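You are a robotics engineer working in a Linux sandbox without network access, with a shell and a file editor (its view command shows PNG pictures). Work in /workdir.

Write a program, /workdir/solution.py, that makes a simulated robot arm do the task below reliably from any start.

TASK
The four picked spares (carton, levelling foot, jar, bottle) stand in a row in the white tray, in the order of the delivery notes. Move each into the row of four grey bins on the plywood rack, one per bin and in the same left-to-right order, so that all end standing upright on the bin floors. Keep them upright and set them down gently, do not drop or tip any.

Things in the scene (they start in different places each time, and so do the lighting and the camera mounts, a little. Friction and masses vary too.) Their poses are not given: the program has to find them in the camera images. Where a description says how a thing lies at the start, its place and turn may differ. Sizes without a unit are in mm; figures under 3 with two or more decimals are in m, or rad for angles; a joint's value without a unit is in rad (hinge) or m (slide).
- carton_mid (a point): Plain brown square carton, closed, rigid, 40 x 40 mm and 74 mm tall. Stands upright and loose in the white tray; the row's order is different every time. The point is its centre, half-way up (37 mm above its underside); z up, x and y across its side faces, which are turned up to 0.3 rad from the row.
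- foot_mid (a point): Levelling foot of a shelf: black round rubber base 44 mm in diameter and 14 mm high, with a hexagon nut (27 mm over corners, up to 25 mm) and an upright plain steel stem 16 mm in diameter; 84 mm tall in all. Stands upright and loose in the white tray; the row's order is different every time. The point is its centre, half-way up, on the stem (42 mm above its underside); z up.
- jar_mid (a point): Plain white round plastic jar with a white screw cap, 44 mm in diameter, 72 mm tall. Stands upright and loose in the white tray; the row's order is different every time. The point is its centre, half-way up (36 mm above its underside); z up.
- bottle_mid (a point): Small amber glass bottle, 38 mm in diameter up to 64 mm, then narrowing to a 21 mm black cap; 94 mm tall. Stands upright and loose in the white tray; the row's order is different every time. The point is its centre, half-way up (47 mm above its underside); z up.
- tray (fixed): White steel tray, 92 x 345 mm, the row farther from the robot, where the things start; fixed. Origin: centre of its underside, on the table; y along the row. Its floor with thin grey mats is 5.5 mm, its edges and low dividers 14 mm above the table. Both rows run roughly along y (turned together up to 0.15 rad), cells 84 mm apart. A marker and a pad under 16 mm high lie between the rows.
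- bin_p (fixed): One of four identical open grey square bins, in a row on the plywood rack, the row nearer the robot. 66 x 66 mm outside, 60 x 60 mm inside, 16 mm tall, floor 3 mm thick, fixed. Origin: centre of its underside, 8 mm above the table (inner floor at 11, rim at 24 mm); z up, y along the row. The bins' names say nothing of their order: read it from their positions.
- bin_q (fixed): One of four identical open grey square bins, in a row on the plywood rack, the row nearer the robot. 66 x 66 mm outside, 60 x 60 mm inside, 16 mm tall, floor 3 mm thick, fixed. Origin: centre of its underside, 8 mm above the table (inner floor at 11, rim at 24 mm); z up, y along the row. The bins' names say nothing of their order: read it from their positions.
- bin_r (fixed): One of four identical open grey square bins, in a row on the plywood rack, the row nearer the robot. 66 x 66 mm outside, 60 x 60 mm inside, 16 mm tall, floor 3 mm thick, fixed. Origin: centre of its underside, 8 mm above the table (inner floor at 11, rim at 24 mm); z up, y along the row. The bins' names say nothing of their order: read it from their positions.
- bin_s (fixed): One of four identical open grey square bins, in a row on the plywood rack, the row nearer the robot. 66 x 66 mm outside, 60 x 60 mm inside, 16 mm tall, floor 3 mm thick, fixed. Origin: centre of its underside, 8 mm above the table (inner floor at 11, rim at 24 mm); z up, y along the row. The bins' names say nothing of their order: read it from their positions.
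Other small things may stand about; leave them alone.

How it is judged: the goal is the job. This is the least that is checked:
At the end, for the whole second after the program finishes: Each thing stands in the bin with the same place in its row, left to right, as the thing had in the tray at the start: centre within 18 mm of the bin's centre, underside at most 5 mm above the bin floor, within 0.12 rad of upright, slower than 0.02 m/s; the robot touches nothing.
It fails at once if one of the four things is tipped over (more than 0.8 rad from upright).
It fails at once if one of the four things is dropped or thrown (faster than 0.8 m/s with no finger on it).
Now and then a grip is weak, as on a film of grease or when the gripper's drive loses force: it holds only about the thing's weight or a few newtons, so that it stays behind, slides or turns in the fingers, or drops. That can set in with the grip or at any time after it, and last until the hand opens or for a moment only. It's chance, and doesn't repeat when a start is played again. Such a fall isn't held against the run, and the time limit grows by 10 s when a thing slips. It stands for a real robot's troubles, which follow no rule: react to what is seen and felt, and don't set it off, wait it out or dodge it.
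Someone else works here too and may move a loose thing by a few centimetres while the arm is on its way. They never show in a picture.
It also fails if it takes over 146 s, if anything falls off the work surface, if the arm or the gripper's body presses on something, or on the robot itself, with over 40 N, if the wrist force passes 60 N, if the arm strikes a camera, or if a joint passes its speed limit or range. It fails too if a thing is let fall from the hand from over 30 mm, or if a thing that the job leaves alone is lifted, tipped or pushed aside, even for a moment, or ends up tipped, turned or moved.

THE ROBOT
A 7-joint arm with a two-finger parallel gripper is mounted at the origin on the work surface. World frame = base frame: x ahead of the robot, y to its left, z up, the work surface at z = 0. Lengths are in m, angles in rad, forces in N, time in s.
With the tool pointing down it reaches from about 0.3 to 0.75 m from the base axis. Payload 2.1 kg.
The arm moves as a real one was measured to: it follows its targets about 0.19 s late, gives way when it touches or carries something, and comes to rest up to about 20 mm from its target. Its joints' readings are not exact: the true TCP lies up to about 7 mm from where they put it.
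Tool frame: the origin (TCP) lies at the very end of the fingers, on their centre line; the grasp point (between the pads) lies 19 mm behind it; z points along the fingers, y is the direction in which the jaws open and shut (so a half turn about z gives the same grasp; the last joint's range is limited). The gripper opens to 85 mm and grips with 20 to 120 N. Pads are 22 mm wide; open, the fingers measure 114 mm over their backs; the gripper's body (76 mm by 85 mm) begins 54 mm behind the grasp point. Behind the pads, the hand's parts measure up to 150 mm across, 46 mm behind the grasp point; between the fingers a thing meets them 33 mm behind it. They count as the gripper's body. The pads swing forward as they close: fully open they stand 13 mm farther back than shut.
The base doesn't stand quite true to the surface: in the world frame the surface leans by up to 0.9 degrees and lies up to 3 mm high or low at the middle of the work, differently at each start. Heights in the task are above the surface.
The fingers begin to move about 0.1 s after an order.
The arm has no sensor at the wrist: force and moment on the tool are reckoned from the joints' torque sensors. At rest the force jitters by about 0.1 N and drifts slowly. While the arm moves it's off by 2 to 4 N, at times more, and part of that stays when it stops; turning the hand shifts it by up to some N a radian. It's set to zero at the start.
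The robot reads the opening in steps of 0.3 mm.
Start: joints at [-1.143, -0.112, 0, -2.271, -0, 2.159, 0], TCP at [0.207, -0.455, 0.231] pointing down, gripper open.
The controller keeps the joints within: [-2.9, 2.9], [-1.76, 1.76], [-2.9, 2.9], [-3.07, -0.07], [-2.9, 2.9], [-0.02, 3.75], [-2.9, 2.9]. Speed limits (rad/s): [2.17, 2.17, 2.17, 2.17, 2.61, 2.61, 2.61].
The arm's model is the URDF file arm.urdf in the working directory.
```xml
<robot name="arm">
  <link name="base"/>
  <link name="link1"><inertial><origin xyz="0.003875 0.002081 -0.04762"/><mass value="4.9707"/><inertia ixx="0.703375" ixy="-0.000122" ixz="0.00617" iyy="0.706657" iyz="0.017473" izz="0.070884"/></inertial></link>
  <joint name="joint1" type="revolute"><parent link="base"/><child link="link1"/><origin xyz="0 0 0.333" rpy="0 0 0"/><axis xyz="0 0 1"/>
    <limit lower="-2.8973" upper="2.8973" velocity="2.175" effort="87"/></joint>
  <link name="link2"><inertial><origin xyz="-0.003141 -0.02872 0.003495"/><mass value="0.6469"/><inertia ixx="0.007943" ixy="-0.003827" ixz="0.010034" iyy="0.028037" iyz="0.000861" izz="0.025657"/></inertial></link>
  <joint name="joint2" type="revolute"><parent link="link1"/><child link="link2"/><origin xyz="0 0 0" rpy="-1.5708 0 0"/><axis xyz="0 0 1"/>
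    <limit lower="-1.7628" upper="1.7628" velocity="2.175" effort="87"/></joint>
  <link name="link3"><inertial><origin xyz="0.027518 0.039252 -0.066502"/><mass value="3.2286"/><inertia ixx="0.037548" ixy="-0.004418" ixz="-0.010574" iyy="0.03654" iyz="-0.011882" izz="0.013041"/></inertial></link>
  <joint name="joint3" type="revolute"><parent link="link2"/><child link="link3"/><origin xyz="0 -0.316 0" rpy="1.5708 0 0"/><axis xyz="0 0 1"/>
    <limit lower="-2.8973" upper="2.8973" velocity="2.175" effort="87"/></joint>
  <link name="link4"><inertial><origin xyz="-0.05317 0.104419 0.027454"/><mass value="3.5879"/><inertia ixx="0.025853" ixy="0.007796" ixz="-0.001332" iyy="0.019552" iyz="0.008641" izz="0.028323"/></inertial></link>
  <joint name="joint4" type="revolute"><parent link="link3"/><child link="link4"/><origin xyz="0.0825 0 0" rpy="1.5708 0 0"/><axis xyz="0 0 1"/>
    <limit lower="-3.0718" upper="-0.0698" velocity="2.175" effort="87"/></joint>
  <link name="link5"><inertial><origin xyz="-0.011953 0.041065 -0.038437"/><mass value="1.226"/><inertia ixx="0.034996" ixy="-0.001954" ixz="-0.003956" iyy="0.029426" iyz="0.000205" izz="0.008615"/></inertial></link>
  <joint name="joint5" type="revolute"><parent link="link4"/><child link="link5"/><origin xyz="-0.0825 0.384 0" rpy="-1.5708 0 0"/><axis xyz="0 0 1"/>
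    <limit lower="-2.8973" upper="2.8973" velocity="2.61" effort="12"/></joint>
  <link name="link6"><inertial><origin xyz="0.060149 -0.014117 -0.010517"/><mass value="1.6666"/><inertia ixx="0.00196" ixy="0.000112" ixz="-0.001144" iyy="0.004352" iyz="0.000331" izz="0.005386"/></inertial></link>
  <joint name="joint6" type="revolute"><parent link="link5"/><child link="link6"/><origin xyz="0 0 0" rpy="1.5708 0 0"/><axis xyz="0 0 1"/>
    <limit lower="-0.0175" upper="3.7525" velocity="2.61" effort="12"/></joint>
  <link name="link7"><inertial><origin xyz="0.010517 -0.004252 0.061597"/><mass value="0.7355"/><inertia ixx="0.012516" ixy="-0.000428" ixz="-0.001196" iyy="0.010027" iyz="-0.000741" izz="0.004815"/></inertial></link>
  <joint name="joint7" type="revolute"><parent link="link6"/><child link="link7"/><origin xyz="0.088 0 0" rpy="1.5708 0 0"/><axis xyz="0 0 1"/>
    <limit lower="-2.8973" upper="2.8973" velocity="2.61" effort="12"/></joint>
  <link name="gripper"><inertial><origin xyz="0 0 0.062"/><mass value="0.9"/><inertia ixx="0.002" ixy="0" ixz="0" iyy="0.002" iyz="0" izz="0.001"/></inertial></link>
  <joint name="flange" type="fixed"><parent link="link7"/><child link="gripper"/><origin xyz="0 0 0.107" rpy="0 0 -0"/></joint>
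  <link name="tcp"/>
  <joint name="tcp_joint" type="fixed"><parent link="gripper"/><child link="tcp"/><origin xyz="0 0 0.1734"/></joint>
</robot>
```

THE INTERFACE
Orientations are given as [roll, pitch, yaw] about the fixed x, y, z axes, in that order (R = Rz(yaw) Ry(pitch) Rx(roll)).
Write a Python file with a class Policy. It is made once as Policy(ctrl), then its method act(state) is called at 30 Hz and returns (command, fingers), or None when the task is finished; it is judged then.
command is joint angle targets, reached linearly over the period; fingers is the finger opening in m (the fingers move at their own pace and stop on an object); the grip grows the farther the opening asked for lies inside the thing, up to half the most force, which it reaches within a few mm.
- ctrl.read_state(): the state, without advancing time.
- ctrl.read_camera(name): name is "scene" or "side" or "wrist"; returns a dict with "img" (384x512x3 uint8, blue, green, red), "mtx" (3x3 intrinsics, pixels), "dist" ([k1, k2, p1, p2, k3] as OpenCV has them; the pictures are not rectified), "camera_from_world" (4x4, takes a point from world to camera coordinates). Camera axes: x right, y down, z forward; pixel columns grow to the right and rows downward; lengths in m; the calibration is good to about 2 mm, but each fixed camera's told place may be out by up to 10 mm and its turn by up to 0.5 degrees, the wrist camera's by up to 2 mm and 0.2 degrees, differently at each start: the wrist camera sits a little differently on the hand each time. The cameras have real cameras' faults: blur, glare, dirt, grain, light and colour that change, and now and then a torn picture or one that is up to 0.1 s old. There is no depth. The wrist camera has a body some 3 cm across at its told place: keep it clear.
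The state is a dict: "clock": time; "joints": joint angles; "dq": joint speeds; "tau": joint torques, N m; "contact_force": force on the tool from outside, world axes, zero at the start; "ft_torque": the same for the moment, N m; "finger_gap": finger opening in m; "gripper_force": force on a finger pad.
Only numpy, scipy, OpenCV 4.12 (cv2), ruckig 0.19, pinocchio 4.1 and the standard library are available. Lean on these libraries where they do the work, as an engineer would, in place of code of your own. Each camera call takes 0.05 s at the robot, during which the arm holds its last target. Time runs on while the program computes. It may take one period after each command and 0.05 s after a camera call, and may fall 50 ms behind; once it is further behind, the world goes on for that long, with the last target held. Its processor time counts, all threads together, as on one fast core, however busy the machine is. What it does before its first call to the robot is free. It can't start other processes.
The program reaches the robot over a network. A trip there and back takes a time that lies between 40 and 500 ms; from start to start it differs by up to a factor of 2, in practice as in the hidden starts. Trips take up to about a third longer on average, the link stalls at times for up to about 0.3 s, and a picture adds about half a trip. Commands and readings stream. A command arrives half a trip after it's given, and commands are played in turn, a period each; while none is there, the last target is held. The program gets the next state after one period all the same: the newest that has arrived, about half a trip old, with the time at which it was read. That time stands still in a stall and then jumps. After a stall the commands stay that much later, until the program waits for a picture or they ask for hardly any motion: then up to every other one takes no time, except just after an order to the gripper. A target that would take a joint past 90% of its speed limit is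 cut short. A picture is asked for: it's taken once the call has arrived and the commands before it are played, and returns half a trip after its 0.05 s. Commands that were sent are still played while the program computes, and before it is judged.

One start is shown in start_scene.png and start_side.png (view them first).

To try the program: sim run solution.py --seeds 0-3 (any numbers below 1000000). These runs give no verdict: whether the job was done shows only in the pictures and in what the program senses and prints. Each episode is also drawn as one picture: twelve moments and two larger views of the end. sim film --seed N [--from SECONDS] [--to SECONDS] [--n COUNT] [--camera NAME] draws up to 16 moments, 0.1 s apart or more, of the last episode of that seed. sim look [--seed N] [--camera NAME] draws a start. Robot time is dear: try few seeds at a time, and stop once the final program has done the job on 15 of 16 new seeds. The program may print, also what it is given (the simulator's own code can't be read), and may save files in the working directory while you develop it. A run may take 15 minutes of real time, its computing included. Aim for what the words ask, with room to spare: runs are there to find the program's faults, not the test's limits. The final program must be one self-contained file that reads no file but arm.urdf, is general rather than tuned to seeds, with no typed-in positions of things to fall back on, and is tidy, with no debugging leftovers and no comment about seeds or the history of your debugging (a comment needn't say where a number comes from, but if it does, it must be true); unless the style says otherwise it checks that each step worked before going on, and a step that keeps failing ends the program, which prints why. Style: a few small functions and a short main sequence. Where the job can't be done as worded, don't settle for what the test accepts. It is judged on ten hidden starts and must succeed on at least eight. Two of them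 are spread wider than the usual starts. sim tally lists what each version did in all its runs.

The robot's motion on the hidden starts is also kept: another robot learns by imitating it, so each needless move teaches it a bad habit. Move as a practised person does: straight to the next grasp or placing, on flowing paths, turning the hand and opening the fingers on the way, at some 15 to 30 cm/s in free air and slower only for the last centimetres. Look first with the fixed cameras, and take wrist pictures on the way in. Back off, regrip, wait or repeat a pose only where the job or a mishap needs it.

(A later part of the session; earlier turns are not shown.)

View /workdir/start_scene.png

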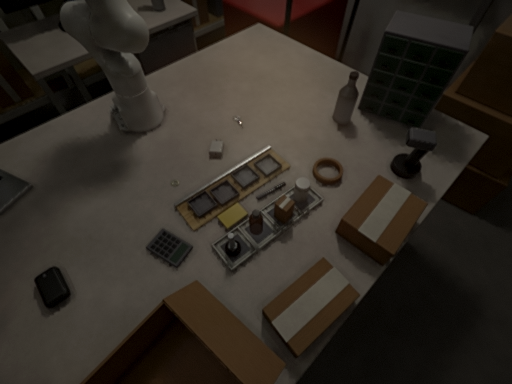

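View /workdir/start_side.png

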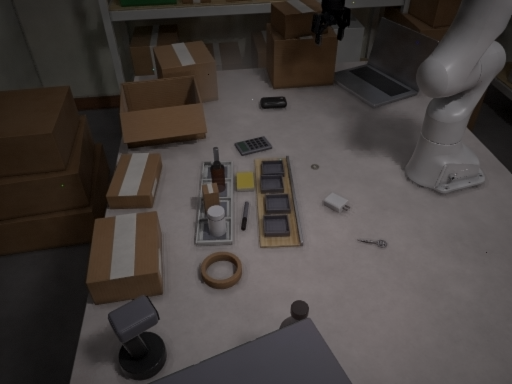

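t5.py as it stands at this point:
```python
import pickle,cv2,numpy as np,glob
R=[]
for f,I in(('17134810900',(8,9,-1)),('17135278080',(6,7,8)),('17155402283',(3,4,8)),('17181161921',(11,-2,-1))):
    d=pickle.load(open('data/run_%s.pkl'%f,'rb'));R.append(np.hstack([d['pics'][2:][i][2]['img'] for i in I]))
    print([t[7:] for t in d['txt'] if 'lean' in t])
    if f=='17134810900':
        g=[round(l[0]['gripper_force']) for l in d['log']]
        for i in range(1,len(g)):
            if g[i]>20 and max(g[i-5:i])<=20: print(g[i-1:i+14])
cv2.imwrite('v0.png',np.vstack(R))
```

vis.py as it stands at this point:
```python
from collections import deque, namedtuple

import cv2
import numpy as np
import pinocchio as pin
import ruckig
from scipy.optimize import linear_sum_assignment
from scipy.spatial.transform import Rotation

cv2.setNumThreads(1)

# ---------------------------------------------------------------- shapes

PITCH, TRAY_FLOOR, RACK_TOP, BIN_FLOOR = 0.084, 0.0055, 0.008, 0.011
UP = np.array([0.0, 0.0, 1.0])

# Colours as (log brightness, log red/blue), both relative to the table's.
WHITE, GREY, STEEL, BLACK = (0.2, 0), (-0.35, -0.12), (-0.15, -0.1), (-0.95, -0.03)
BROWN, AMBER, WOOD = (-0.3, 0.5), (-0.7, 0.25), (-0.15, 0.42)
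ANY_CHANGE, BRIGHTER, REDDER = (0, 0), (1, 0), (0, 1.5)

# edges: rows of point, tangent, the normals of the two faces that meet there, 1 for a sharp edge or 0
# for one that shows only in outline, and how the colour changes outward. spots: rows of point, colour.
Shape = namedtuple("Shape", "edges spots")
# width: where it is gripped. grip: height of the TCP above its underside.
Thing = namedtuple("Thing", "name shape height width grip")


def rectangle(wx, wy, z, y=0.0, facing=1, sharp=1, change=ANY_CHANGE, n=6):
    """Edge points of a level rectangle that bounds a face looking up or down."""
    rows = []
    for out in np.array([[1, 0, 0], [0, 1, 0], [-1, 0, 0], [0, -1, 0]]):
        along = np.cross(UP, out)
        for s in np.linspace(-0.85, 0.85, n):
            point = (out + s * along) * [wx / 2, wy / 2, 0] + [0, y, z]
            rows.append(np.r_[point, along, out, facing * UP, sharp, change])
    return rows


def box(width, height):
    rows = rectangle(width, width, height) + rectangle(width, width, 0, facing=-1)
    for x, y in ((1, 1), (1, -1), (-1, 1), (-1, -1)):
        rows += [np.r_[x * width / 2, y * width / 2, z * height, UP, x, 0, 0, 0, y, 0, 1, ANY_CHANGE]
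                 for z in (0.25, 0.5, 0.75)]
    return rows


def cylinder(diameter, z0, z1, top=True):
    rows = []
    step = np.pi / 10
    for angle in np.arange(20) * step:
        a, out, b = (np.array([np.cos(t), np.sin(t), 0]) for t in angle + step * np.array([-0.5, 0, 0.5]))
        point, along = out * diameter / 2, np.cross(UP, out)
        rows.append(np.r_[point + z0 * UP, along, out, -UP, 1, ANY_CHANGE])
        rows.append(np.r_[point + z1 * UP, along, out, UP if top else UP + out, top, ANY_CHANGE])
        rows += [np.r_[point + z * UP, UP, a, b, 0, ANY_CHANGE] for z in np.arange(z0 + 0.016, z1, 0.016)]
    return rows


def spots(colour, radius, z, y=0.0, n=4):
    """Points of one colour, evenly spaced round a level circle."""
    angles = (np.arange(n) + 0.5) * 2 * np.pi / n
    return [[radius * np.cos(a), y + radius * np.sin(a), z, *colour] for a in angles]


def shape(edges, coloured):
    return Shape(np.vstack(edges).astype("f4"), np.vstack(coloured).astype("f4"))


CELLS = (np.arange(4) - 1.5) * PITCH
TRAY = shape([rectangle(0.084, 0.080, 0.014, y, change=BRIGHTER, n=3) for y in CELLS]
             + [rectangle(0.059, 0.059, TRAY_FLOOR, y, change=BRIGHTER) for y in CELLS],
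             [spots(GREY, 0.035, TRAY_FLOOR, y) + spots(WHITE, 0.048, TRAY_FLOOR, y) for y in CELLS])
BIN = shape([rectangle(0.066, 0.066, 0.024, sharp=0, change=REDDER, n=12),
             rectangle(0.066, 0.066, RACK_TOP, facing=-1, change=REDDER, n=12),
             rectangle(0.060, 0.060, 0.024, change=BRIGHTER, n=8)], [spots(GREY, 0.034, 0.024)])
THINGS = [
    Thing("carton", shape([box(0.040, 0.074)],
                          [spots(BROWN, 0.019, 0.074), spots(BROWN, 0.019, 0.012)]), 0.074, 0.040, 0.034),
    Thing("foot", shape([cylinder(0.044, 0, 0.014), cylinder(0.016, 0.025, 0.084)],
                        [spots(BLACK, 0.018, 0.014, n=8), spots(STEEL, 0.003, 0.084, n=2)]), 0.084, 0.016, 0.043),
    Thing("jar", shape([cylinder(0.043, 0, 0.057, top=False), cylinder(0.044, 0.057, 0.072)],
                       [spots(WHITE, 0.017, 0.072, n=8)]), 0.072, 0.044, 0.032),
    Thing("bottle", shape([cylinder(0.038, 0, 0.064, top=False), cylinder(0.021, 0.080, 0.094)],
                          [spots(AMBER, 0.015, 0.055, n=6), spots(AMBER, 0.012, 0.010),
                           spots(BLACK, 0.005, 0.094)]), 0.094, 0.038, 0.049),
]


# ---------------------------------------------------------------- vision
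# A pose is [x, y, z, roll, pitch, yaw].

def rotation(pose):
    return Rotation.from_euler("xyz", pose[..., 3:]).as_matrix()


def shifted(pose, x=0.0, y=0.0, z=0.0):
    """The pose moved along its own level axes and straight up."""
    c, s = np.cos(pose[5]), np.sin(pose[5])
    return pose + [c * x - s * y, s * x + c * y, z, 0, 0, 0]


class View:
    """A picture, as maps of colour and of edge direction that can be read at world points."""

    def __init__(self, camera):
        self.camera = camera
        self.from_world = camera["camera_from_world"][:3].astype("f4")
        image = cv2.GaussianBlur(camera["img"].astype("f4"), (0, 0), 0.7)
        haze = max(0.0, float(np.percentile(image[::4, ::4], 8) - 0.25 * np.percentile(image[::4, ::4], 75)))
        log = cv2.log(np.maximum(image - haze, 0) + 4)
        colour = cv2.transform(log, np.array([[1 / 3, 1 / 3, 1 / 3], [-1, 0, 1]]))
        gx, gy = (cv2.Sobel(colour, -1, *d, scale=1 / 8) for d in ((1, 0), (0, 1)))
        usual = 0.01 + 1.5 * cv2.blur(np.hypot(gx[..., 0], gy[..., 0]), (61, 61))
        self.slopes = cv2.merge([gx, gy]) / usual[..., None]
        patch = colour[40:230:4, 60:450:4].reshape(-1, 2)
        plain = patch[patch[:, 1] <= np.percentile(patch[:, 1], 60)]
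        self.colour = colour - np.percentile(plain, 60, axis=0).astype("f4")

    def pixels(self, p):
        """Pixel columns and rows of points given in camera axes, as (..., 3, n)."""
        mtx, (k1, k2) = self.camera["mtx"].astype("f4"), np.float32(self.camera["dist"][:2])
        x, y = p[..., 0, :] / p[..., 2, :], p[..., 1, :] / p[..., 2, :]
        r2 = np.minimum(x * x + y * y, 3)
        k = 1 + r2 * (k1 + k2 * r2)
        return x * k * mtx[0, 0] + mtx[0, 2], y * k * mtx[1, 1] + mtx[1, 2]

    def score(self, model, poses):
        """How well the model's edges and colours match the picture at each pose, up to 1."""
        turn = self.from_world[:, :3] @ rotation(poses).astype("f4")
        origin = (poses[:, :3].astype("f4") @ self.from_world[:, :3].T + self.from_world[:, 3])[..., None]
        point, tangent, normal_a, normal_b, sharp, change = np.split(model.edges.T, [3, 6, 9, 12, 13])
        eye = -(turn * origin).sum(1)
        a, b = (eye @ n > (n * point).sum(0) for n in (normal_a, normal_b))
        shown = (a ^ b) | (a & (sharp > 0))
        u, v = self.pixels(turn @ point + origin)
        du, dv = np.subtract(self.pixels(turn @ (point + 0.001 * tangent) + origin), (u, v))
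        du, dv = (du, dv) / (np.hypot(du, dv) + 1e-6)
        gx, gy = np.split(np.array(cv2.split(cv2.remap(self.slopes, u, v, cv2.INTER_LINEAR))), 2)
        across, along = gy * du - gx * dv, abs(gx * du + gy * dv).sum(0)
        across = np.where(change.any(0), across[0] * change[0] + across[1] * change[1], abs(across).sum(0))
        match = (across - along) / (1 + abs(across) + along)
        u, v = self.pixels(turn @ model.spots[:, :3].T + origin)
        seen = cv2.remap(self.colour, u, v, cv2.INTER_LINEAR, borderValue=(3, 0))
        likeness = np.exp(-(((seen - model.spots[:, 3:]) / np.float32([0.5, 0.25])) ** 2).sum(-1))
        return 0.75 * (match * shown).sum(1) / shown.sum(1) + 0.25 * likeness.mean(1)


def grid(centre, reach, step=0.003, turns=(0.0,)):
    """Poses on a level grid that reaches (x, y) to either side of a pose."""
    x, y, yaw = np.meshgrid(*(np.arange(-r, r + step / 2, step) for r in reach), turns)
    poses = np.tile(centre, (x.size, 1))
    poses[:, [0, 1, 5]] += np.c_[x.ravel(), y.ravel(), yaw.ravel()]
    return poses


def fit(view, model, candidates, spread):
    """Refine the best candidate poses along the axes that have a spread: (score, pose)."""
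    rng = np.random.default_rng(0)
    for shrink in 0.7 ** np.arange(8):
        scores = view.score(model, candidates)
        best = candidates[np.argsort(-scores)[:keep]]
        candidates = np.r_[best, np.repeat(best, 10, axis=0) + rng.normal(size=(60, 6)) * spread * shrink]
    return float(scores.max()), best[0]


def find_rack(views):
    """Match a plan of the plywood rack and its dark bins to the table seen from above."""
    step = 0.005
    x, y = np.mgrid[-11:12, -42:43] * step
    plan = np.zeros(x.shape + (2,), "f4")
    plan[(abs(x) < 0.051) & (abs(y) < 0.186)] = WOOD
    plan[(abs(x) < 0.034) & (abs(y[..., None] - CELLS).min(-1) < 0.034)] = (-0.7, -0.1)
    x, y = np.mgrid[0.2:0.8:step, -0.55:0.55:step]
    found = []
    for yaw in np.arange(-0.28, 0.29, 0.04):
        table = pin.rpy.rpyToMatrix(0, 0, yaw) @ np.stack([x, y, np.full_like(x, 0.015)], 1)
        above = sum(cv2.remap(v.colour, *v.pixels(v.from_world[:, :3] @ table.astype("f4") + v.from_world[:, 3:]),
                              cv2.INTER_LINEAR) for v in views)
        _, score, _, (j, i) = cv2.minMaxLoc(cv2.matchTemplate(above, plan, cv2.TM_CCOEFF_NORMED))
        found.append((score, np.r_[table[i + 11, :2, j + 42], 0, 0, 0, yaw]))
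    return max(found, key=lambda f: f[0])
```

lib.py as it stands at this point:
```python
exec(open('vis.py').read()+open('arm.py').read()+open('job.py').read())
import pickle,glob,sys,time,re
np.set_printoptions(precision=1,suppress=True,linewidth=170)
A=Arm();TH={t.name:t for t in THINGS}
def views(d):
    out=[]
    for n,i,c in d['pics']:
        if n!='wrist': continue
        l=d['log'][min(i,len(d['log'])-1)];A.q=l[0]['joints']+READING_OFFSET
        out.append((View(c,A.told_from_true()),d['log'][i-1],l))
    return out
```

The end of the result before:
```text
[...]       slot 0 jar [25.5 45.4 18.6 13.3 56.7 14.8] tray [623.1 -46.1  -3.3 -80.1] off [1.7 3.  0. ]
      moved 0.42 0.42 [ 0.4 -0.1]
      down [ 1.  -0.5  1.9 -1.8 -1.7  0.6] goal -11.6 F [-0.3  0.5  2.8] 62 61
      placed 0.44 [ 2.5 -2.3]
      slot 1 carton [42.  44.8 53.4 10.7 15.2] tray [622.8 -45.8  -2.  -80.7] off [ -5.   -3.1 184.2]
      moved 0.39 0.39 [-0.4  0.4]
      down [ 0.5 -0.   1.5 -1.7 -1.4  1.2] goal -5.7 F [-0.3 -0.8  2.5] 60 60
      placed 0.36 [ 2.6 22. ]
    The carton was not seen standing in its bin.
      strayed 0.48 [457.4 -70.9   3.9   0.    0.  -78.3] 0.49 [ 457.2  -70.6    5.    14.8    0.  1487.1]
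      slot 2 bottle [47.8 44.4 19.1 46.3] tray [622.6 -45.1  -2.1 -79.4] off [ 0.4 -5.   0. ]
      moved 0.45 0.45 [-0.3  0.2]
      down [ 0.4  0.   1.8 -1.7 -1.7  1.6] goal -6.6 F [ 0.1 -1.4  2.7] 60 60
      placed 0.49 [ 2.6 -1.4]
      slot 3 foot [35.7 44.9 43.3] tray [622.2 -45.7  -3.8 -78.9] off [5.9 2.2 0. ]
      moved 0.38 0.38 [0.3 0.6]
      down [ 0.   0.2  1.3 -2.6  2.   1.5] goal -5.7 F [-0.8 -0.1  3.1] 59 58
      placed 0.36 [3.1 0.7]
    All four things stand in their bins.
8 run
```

```bash
cd /workdir; cat > t5.py <<'E'
from lib import *
R=[]
for f,I in(('17374821876',(0,)),('17374894486',(9,11)),('17438592920',(2,6)),('17501971233',(5,))):
    V=views(pickle.load(open('data/run_%s.pkl'%f,'rb')))
    for i in I:
        v=V[i][0];g=lambda x:np.dstack([np.clip(x,0,255).astype('u1')]*3)
        R.append(np.hstack([v.camera['img'],g(v.colour[...,0]*128+180),g(v.colour[...,1]*256+100)])[60:330])
cv2.imwrite('v0.png',np.vstack(R))
E
python3 t5.py
```

View /workdir/v0.png

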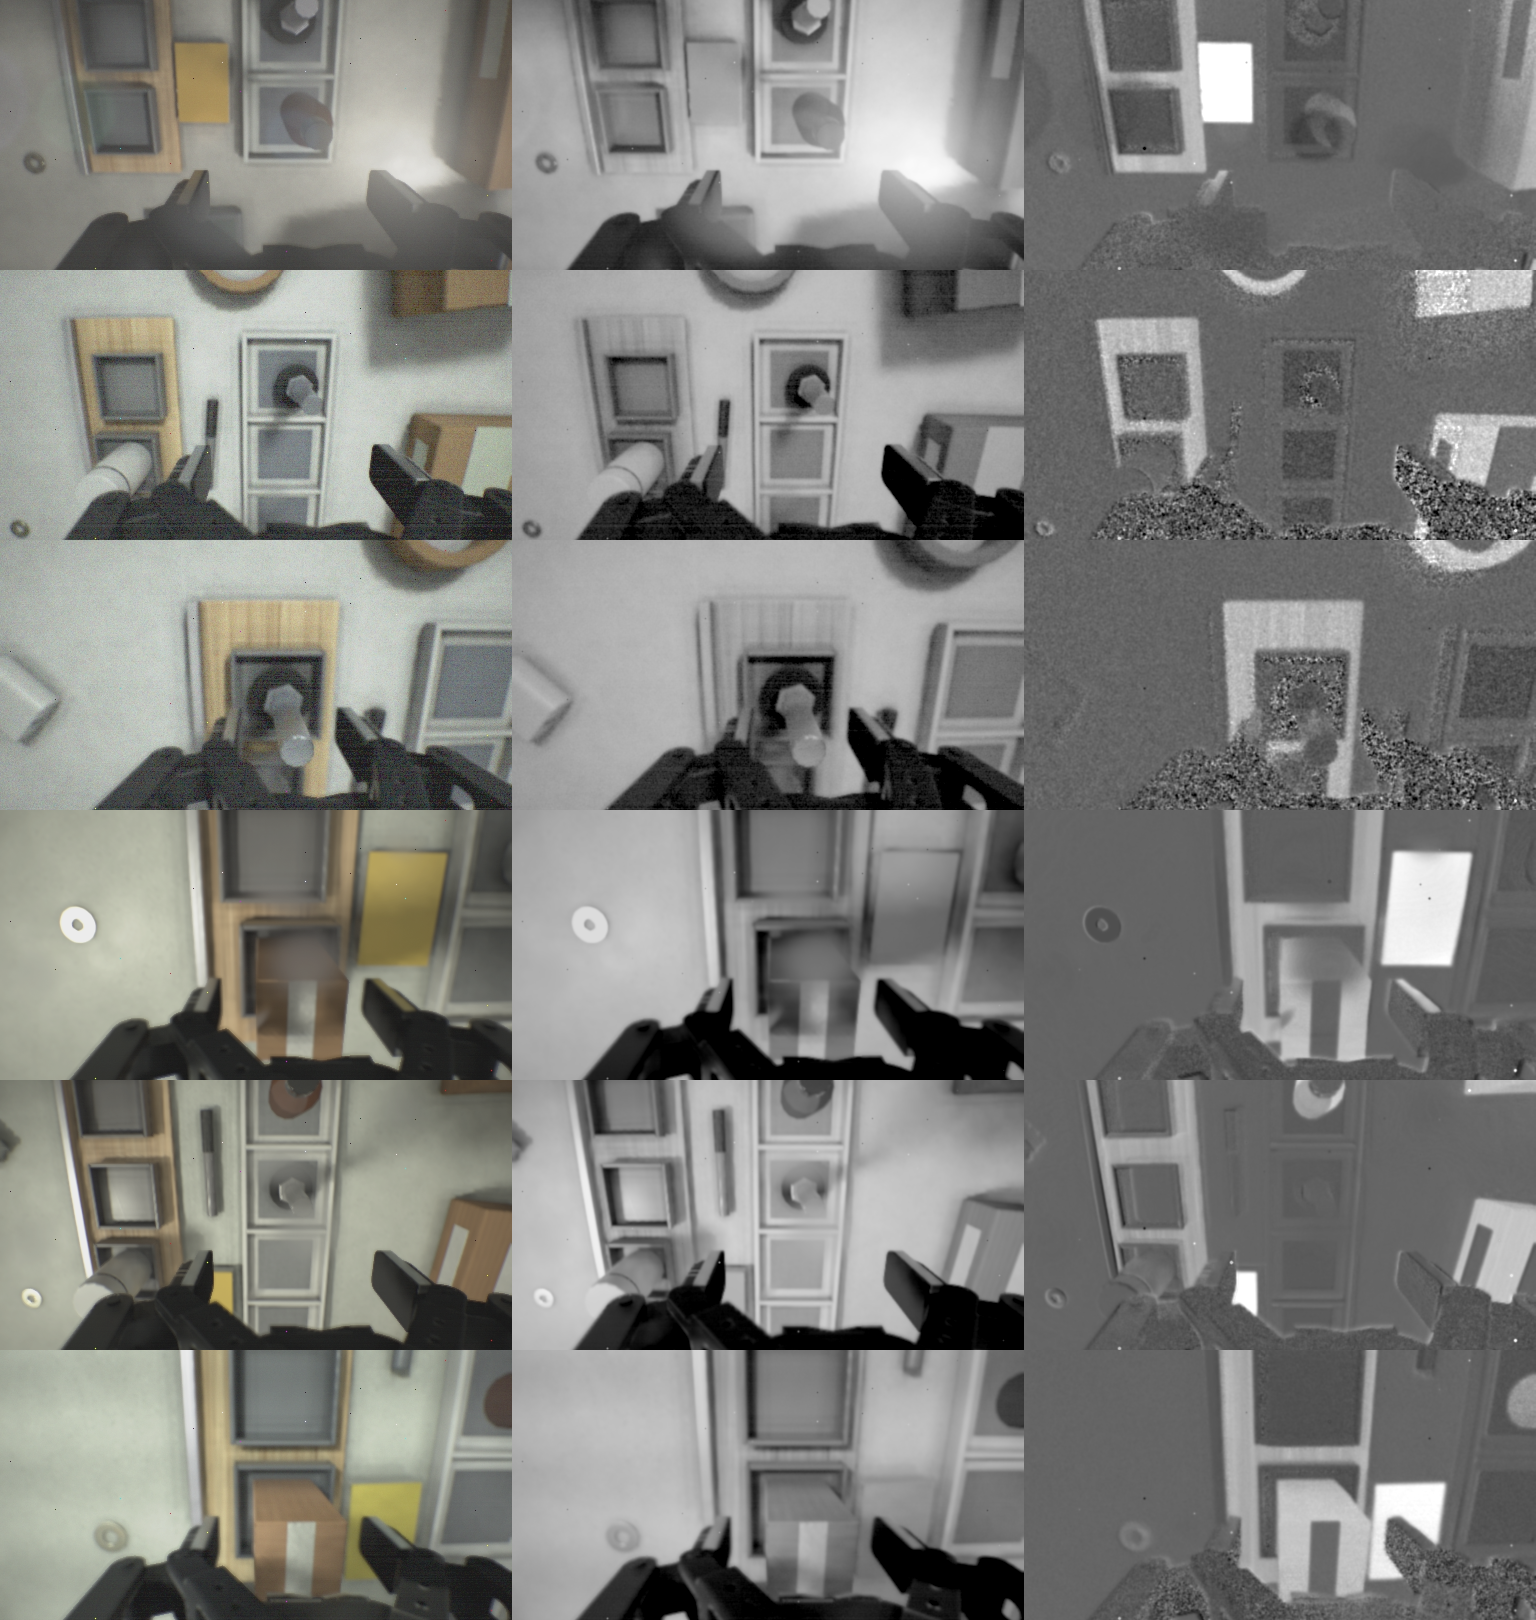

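```bash
cd /workdir; python3 - <<'E'
def sub(a,b):
    global s
    assert a in s,a
    s=s.replace(a,b)
s=open('vis.py').read()
sub("correction=np.eye(4)):\n        self.camera = camera","correction=np.eye(4), last_row=383):\n        self.camera, self.last_row = camera, last_row")
a=s.index("        haze =");b=s.index("        colour = cv2.transform")
s=s[:a]+'''        dark, light = map(float, np.percentile(image[::4, ::4], (8, 75)))
        log = cv2.log(np.maximum(image - PR['hz'] * dark, 0) + PR['off'] * (light - dark) + 1)
'''+s[b:]
sub("0.01 + 1.5 * cv2.blur(np.hypot(gx[..., 0], gy[..., 0]), (61, 61))","PR['u0'] + PR['u1'] * cv2.blur(np.hypot(gx[..., 0], gy[..., 0]), (PR['w'],) * 2)")
sub("(0, 0), 0.7)","(0, 0), PR['sg'])")
sub("(length + abs(across) + along)\n","(length + abs(across) + along)\n        weight = shown * length * np.where((v > 0) & (v < self.last_row), np.float32(1), np.float32(0))\n        outline = (match * weight).sum(1) / np.maximum(weight.sum(1), 0.7 * (shown * length).sum(1))\n")
sub("(np.average(match, 1, shown * length) + 0.15) * (0.4 + 0.6 * likeness.mean(1))","(outline + PR['a']) * (1 - PR['b'] + PR['b'] * likeness.mean(1))")
sub("np.float32([4, 16])","np.float32([PR['kl'], PR['kc']])")
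sub("UP = np","PR = dict(hz=1, off=.33, u0=.01, u1=1.5, w=61, sg=.7, a=.15, b=.6, kl=4, kc=16)\nUP = np")
open('vis.py','w').write(s)
s=open('job.py').read()
sub("        view = View(picture, self.arm.told_from_true())\n        view.slopes[PALM_ROW:] = 0\n        return view\n","        return View(picture, self.arm.told_from_true(), PALM_ROW)\n")
open('job.py','w').write(s)
E
sed -i 's/View(c,A.told_from_true())/View(c,A.told_from_true(),298)/' lib.py
cat > mk.py <<'E'
from lib import *
D=[]
def add(d,j,n,p,k):
    _,i,c=d['pics'][j];A.q=d['log'][min(i,len(d['log'])-1)][0]['joints']+READING_OFFSET;D.append((c,A.told_from_true(),n,p,k,f[-15:-4]))
for f in sorted(glob.glob('data/run_1[5-9]*')+glob.glob('data/run_2*')):
    if 'run_153' in f: continue
    d=pickle.load(open(f,'rb'));L=d['log'];P=d['pics']
    for j,(n,i,c) in enumerate(P):
        if j<3 or L[i-1][2]!=0 or L[i-5][2]==0 or tilt(L[i-1][3])>.01 or max(l[0]['gripper_force'] for l in L[i:i+30])<20: continue
        t=min(THINGS,key=lambda t:abs(t.width+.036-L[i-5][2]));p=shifted(L[i-1][3],z=-t.grip)
        add(d,j-1,t.name,p,0);add(d,j,t.name,p,1)
        if j+1<len(P):
            l=L[P[j+1][1]-1]
            if l[2]==OPEN and l[3][2]<.07 and not above(l[3],p,.1): add(d,j+1,t.name,shifted(l[3],z=-t.grip),2)
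    if '17374821876' in f: add(d,2,'bottle',np.array([.6307,-.0712,.008,0,0,-.14]),0)
    if '17438592920' in f: add(d,8,'foot',np.array([.647,.0455,.0075,0,0,0]),0)
pickle.dump(D,open('set.pkl','wb'));print(len(D))
for t in THINGS:
    C=[]
    for c,T,n,p,k,_ in D:
        if n==t.name and k==0:
            v=View(c,T,298);X=t.shape.spots[:,:3]@rotation(p).T+p[:3];u,w=v.pixels(v.from_world[:,:3]@X.T+v.from_world[:,3:]);C.append(v.colour[w.round().astype(int),u.round().astype(int)])
    print(t.name,len(C));print(np.median(C,0).T*100);print(np.std(C,0).T*100)
E
cat > tune.py <<'E'
from lib import *
import multiprocessing as mp
D=pickle.load(open('set.pkl','rb'));P0=dict(globals().get('PR',{}))
def ev(ch):
    if P0: PR.update(P0);PR.update(ch)
    R=[]
    for c,T,n,p,k,f in D:
        v=View(c,T,298);m=TH[n].shape
        s=v.scores(m,around(p,x=span(.003,.001),y=span(.003,.001))).max()
        G=around(p,x=span(.036),y=span(.036));far=np.linalg.norm((G-p)[:,:2],axis=1)>.008
        o=max(v.scores(t.shape,around(p,x=span(.012),y=span(.012))).max() for t in THINGS if t.name!=n) if k==0 else 0
        R.append((k,s,v.scores(m,G[far]).max()/s,o/s))
    R=np.array(R);o=str(ch)
    for k in range(3):
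        r=R[R[:,0]==k];o+=' | s'+str(np.percentile(r[:,1],[0,5,50])*100)+' far'+str(np.percentile(r[:,2],[90,100])*100)+(' oth'+str(np.percentile(r[:,3],[90,100])*100) if k==0 else '')
    return o
with mp.Pool(4) as p:
    for o in p.map(ev,eval(sys.argv[1]),1): print(o)
E
export OMP_NUM_THREADS=1; python3 mk.py; time python3 tune.py "[{},dict(off=.5),dict(hz=.5,off=.15),dict(u0=.004),dict(w=31),dict(u1=.8),dict(sg=1.),dict(a=.05),dict(b=.4),dict(kl=2),dict(kc=8),dict(u0=.004,w=31,u1=1,a=.05,b=.5,kl=2)]"
```

```text
234
carton 20
[[-28.2 -29.3 -22.8 -23.2 -35.5 -49.5 -31.7   6.8]
 [ 38.3  38.2  36.5  38.1  27.9  32.2  38.1   0.9]]
[[11.4 12.5 13.  12.7 23.6 16.9 15.  10.7]
 [ 5.   4.7  8.4  8.5 12.1  6.8  5.1  7. ]]
foot 22
[[ -93.4 -109.9 -111.9 -111.8  -98.9  -97.9  -12.9  -69.1  -10.3   -8.4]
 [  -2.9   -0.1   -1.2   -0.7   -1.4   -2.7   -3.6   -0.6   -3.6   -3.8]]
[[24.5 25.7 24.5 20.2 25.  33.  27.  27.1 20.5 21.8]
 [ 3.   2.7  3.6  3.6  9.3  2.2  2.9  2.   2.8  2.9]]
jar 20
[[ 11.3   9.3  12.6  13.1  12.8  13.3  -0.5 -18.4  12.7  12.7]
 [ -0.4  -0.3  -0.2  -0.2  -0.3  -0.3   0.6   0.3  -0.4  -0.2]]
[[10.3  7.5  8.2  9.9  9.8  9.  15.4 15.9  8.7  9.2]
 [ 2.2  1.8  1.9  1.9  2.1  2.4  1.7  2.1  1.8  2. ]]
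bottle 21
[[-86.9 -67.6 -66.3 -90.5 -81.9 -77.7 -70.6 -76.8 -66.2 -75.4 -83.5 -85.  -80.8 -81. ]
 [ 40.7  16.4  15.9  41.5  -1.9  -0.5  16.   13.   15.3  -0.5  -1.8  -1.4  -1.9  -1. ]]
[[14.9  9.4 10.5 15.8 23.7 23.6  9.6  9.9  9.1 12.4 22.3 22.7 24.1 24.6]
 [12.3 10.8 12.1 14.9  2.9  3.3 10.5  8.9 10.6  4.1  3.1  2.7  2.4  5.3]]
{} | s[22.8 32.5 47.3] far[62. 67.] oth[ 65.5 115.1] | s[23.  28.2 40.4] far[67.3 90.2] | s[15.2 24.5 40.2] far[66.4 78.9]
{'off': 0.5} | s[21.  30.9 45. ] far[62.9 68.6] oth[ 69.1 130.3] | s[22.2 26.8 40.1] far[68.2 92.5] | s[17.7 25.8 40.2] far[65.5 79.7]
{'hz': 0.5, 'off': 0.15} | s[22.9 33.2 47.3] far[61.8 67. ] oth[ 64.9 109.9] | s[22.9 29.1 40.7] far[67.5 91.2] | s[13.  26.2 40.1] far[66.6 79.1]
{'u0': 0.004} | s[23.4 33.  48.4] far[61.6 67. ] oth[ 65.3 115.3] | s[23.3 28.9 41.4] far[66.9 89.7] | s[15.3 25.  41.6] far[66.4 78.7]
{'w': 31} | s[23.4 32.2 47. ] far[61.5 66.2] oth[ 65.1 112.3] | s[22.9 29.  39.8] far[67.3 89.8] | s[16.1 25.  40. ] far[66.2 78. ]
{'u1': 0.8} | s[25.9 36.8 52.6] far[61.  67.1] oth[ 64.2 116. ] | s[25.2 32.1 44.9] far[66.5 84.6] | s[14.8 27.1 45.2] far[68.1 77.4]
{'sg': 1.0} | s[22.6 32.2 47. ] far[62.6 67.5] oth[ 66.3 114.3] | s[24.3 28.  40.8] far[67.6 84.5] | s[17.2 24.6 39.4] far[67.9 80.5]
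{'a': 0.05} | s[15.9 24.7 39.2] far[54.9 64.1] oth[ 58.7 114. ] | s[15.1 21.8 33.1] far[60.1 81.6] | s[ 7.1 17.7 32.2] far[59.4 75.7]
{'b': 0.4} | s[26.2 35.5 50.5] far[63.9 71.9] oth[ 70.7 107.8] | s[25.  32.4 45. ] far[69.9 87.4] | s[16.4 28.3 44.3] far[69.1 82.9]
{'kl': 2} | s[26.  33.9 48.7] far[62.3 67.1] oth[ 66.2 110.9] | s[24.9 32.5 43. ] far[68.1 88.4] | s[16.2 28.1 42.9] far[67.4 80. ]
{'kc': 8} | s[23.  32.7 49.9] far[61.8 68.1] oth[ 66.6 114.3] | s[23.4 28.4 42.3] far[67.5 89.8] | s[15.5 25.1 41.5] far[68.9 79.3]
{'u0': 0.004, 'w': 31, 'u1': 1, 'a': 0.05, 'b': 0.5, 'kl': 2} | s[23.2 31.4 46. ] far[57.9 65.9] oth[ 67.2 108.4] | s[18.6 30.3 42.1] far[62.6 73.4] | s[ 8.5 23.1 40.6] far[61.3 77.9]

real	0m19.264s
user	1m7.470s
sys	0m3.967s
```

```bash
cd /workdir; python3 - <<'E'
import re
def sub(a,b):
    global s
    assert a in s,a
    s=s.replace(a,b)
def between(a,b,new):
    global s
    i=s.index(a);j=s.index(b,i);s=s[:i]+new+s[j:]
s=open('vis.py').read()
between("PR = dict","UP = np","")
for k,v in dict(hz=0.5,off=.15,u0=.006,u1=1,w=31,sg=.8,a=.1,b=.55,kl=2,kc=14).items(): s=s.replace("PR['%s']"%k,str(v))
sub("+ 1 * cv2.blur","+ cv2.blur");sub("(31,) * 2","(31, 31)")
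sub("(-0.15, -0.1), (-0.95, -0.03)","(-0.15, -0.04), (-0.9, -0.02)")
sub("(-0.3, 0.5), (-0.7, 0.25)","(-0.3, 0.42), (-0.7, 0.23)")
sub("[spots(BROWN, 0.019, 0.074), spots(BROWN, 0.019, 0.012)]","[spots(BROWN, 0.019, 0.074), spots(BROWN, 0.023, 0.006)]")
sub('Match = namedtuple("Match", "score pose")','''

class Match(namedtuple("Match", "score pose rival", defaults=[0.0])):
    """A fitted pose, its score, and the best score of the places that were tried besides."""

    @property
    def clear(self):
        return self.score > 0.16 and self.rival < 0.72 * self.score''')
between("    rng = np.random","def best_of",'''    rng = np.random.default_rng(0)
    first = view.scores(model, candidates)
    poses, scores = candidates, first
    for shrink in 0.75 ** np.arange(8):
        best = poses[np.argsort(-scores)[:keep]]
        poses = np.r_[best, np.repeat(best, 9, axis=0) + rng.normal(size=(9 * keep, 6)) * spread * shrink]
        scores = view.scores(model, poses)
    pose = poses[scores.argmax()]
    elsewhere = np.linalg.norm((candidates - pose)[:, :2], axis=1) > 0.008
    return Match(float(scores.max()), pose, first[elsewhere].max(initial=0))


''')
open('vis.py','w').write(s)
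E
export OMP_NUM_THREADS=1; python3 tune.py "[{}]"
cat > t7.py <<'E'
from lib import *
import multiprocessing as mp
D=pickle.load(open('set.pkl','rb'))
def run(f):
    d=pickle.load(open('data/run_%s.pkl'%f,'rb'));P=Policy(None);it=iter(d['pics'][:2]*9)
    class C: read_camera=staticmethod(lambda n:next(it)[2])
    P.ctrl=C;P.survey();R=[];perm=linear_sum_assignment(-P.evidence)[1]
    for c,T,n,p,k,g in D:
        if g!=f or k: continue
        v=View(c,T,298);slot=np.argmin([np.linalg.norm((P.cell(i)-p)[:2]) for i in range(4)])
        if not above(P.cell(slot),p,.04): continue
        tr=fit(v,TRAY,around(P.tray,x=span(.021),y=span(.021)),'x y z yaw');P.tray=tr.pose;P.bins[:,2:]=tr.pose[2:];b=find_bin(v,P.bins[slot],.036)
        M={t.name:find_standing(v,t,P.cell(slot),.042) for t in THINGS};m=M.pop(n)
        E=[find_standing(v,t,P.cell(slot-1),.03) for t in THINGS] if slot else []
        R.append((tr.score,tr.rival/tr.score,b.score,b.rival/b.score,m.score,m.rival/m.score,max(o.score for o in M.values())/m.score,max(o.score-o.rival for o in M.values())/(m.score-m.rival),sum(o.clear for o in M.values()),sum(o.clear for o in E),THINGS[perm[slot]].name!=n))
    return R
with mp.Pool(4) as p: R=np.array(sum(p.map(run,sorted({x[5] for x in D})),[]))
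for n,r in zip('tray trr bin binr thing thr other otherprom wrongclear emptyclear scenewrong'.split(),R.T): print(n,np.percentile(r,[0,3,50,97,100])*100,r.mean().round(2))
E
python3 t7.py | cut -c1-120
```

```text
{} | s[27.9 35.6 50.6] far[59.4 66.4] oth[ 65.7 100.9] | s[23.  34.6 45.9] far[64.9 78.1] | s[11.4 27.7 44.7] far[66.5 78.7]
  survey 0.67 [(0.3, array([167.4, -10.9,   8.5])), (0.26, array([164.6, -11. ,  11.6]))]
  survey 0.5 [(0.29, array([165.7, -20.8, -38.2])), (0.27, array([162.7, -11.9, -14.9]))]
  survey 0.64 [(0.33, array([162.5, -23.1, -36.8])), (0.26, array([167.9, -30.8, -27.2]))]
  survey 0.64 [(0.32, array([161.4,   7.6,   1.9])), (0.28, array([166.4,  -0.1,   9.2]))]
  survey 0.55 [(0.31, array([169.3, -14. ,  29.2])), (0.27, array([164.3,   1.3,  44.8]))]
  survey 0.61 [(0.29, array([160.3,  17.5, -12. ])), (0.22, array([170.6,  11.4, -12.7]))]
  survey 0.63 [(0.28, array([167.1, -27.8, -13.1])), (0.28, array([162.5, -13.9, -19.2]))]
  survey 0.56 [(0.26, array([169.7, -25.6,  30.1])), (0.3, array([162.7, -13.8,  31.4]))]
  survey 0.62 [(0.28, array([171.4,  -3.9,   6.5])), (0.2, array([164. , -11.8, -12.6]))]
  survey 0.64 [(0.3, array([178.9,  -2.7,  -7.1])), (0.25, array([163.1,  -2.5, -15.8]))]
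  survey 0.57 [(0.35, array([173.7, -11.9, -33.1])), (0.2, array([160.1,  11.4, -29.9]))]
  survey 0.63 [(0.27, array([161.7,   7.4, -16.1])), (0.23, array([162.8,   9. ,  -2.7]))]
  survey 0.57 [(0.25, array([160.7, -21. , -23.9])), (0.21, array([174. , -16.9, -13. ]))]
  survey 0.67 [(0.28, array([168.4,   8.5, -37.5])), (0.26, array([169.5,   9.5, -40.8]))]
  survey 0.61 [(0.33, array([178.4, -22.3,  35.3])), (0.21, array([172.7, -11.7,  38.5]))]
  survey 0.6 [(0.27, array([165.5,  13.4,  20.8])), (0.23, array([167.7,  18.8,  25.3]))]
  survey 0.61 [(0.19, array([168.3,   0.1, -28.1])), (0.26, array([171.1,  -8.9, -14.2]))]
  survey 0.55 [(0.27, array([164.8, -13.1, -13.7])), (0.23, array([168.9, -28.2,   3.8]))]
  survey 0.58 [(0.28, array([158.8, -16.5,  -0.8])), (0.24, array([179.1,  -4.4, -12.2]))]
  survey 0.58 [(0.29, array([172.4,  -9.2,  31.7])), (0.24, array([166.7,   4.9,  35.1]))]
  survey 0.64 [(0.31, array([165. , -21.6,  18.7])), (0.25, array([162.8, -25.9,  17. ]))]
  survey 0.61 [(0.22, array([168.9,  -3.5, -37.6])), (0.29, array([167.5, -11.7, -45.1]))]
  survey 0.66 [(0.27, array([158.4, -11.9, -20.3])), (0.26, array([169. ,  -7.8, -16.4]))]
tray [27.  28.2 44.4 55.7 57.3] 0.43
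trr [45.1 47.5 55.7 61.5 62.4] 0.55
bin [30.2 32.  45.4 57.7 58.5] 0.45
binr [26.6 31.5 46.  70.6 82.1] 0.48
thing [28.1 30.3 51.1 65.  69.3] 0.5
thr [29.8 35.  47.2 61.7 67.3] 0.48
other [ 32.9  34.2  51.4  91.2 100.4] 0.54
otherprom [ 4.8  9.2 21.9 59.  77.2] 0.26
wrongclear [  0.   0.   0. 100. 200.] 0.34
emptyclear [  0.   0.   0. 100. 100.] 0.07
scenewrong [0. 0. 0. 0. 0.] 0.0
```

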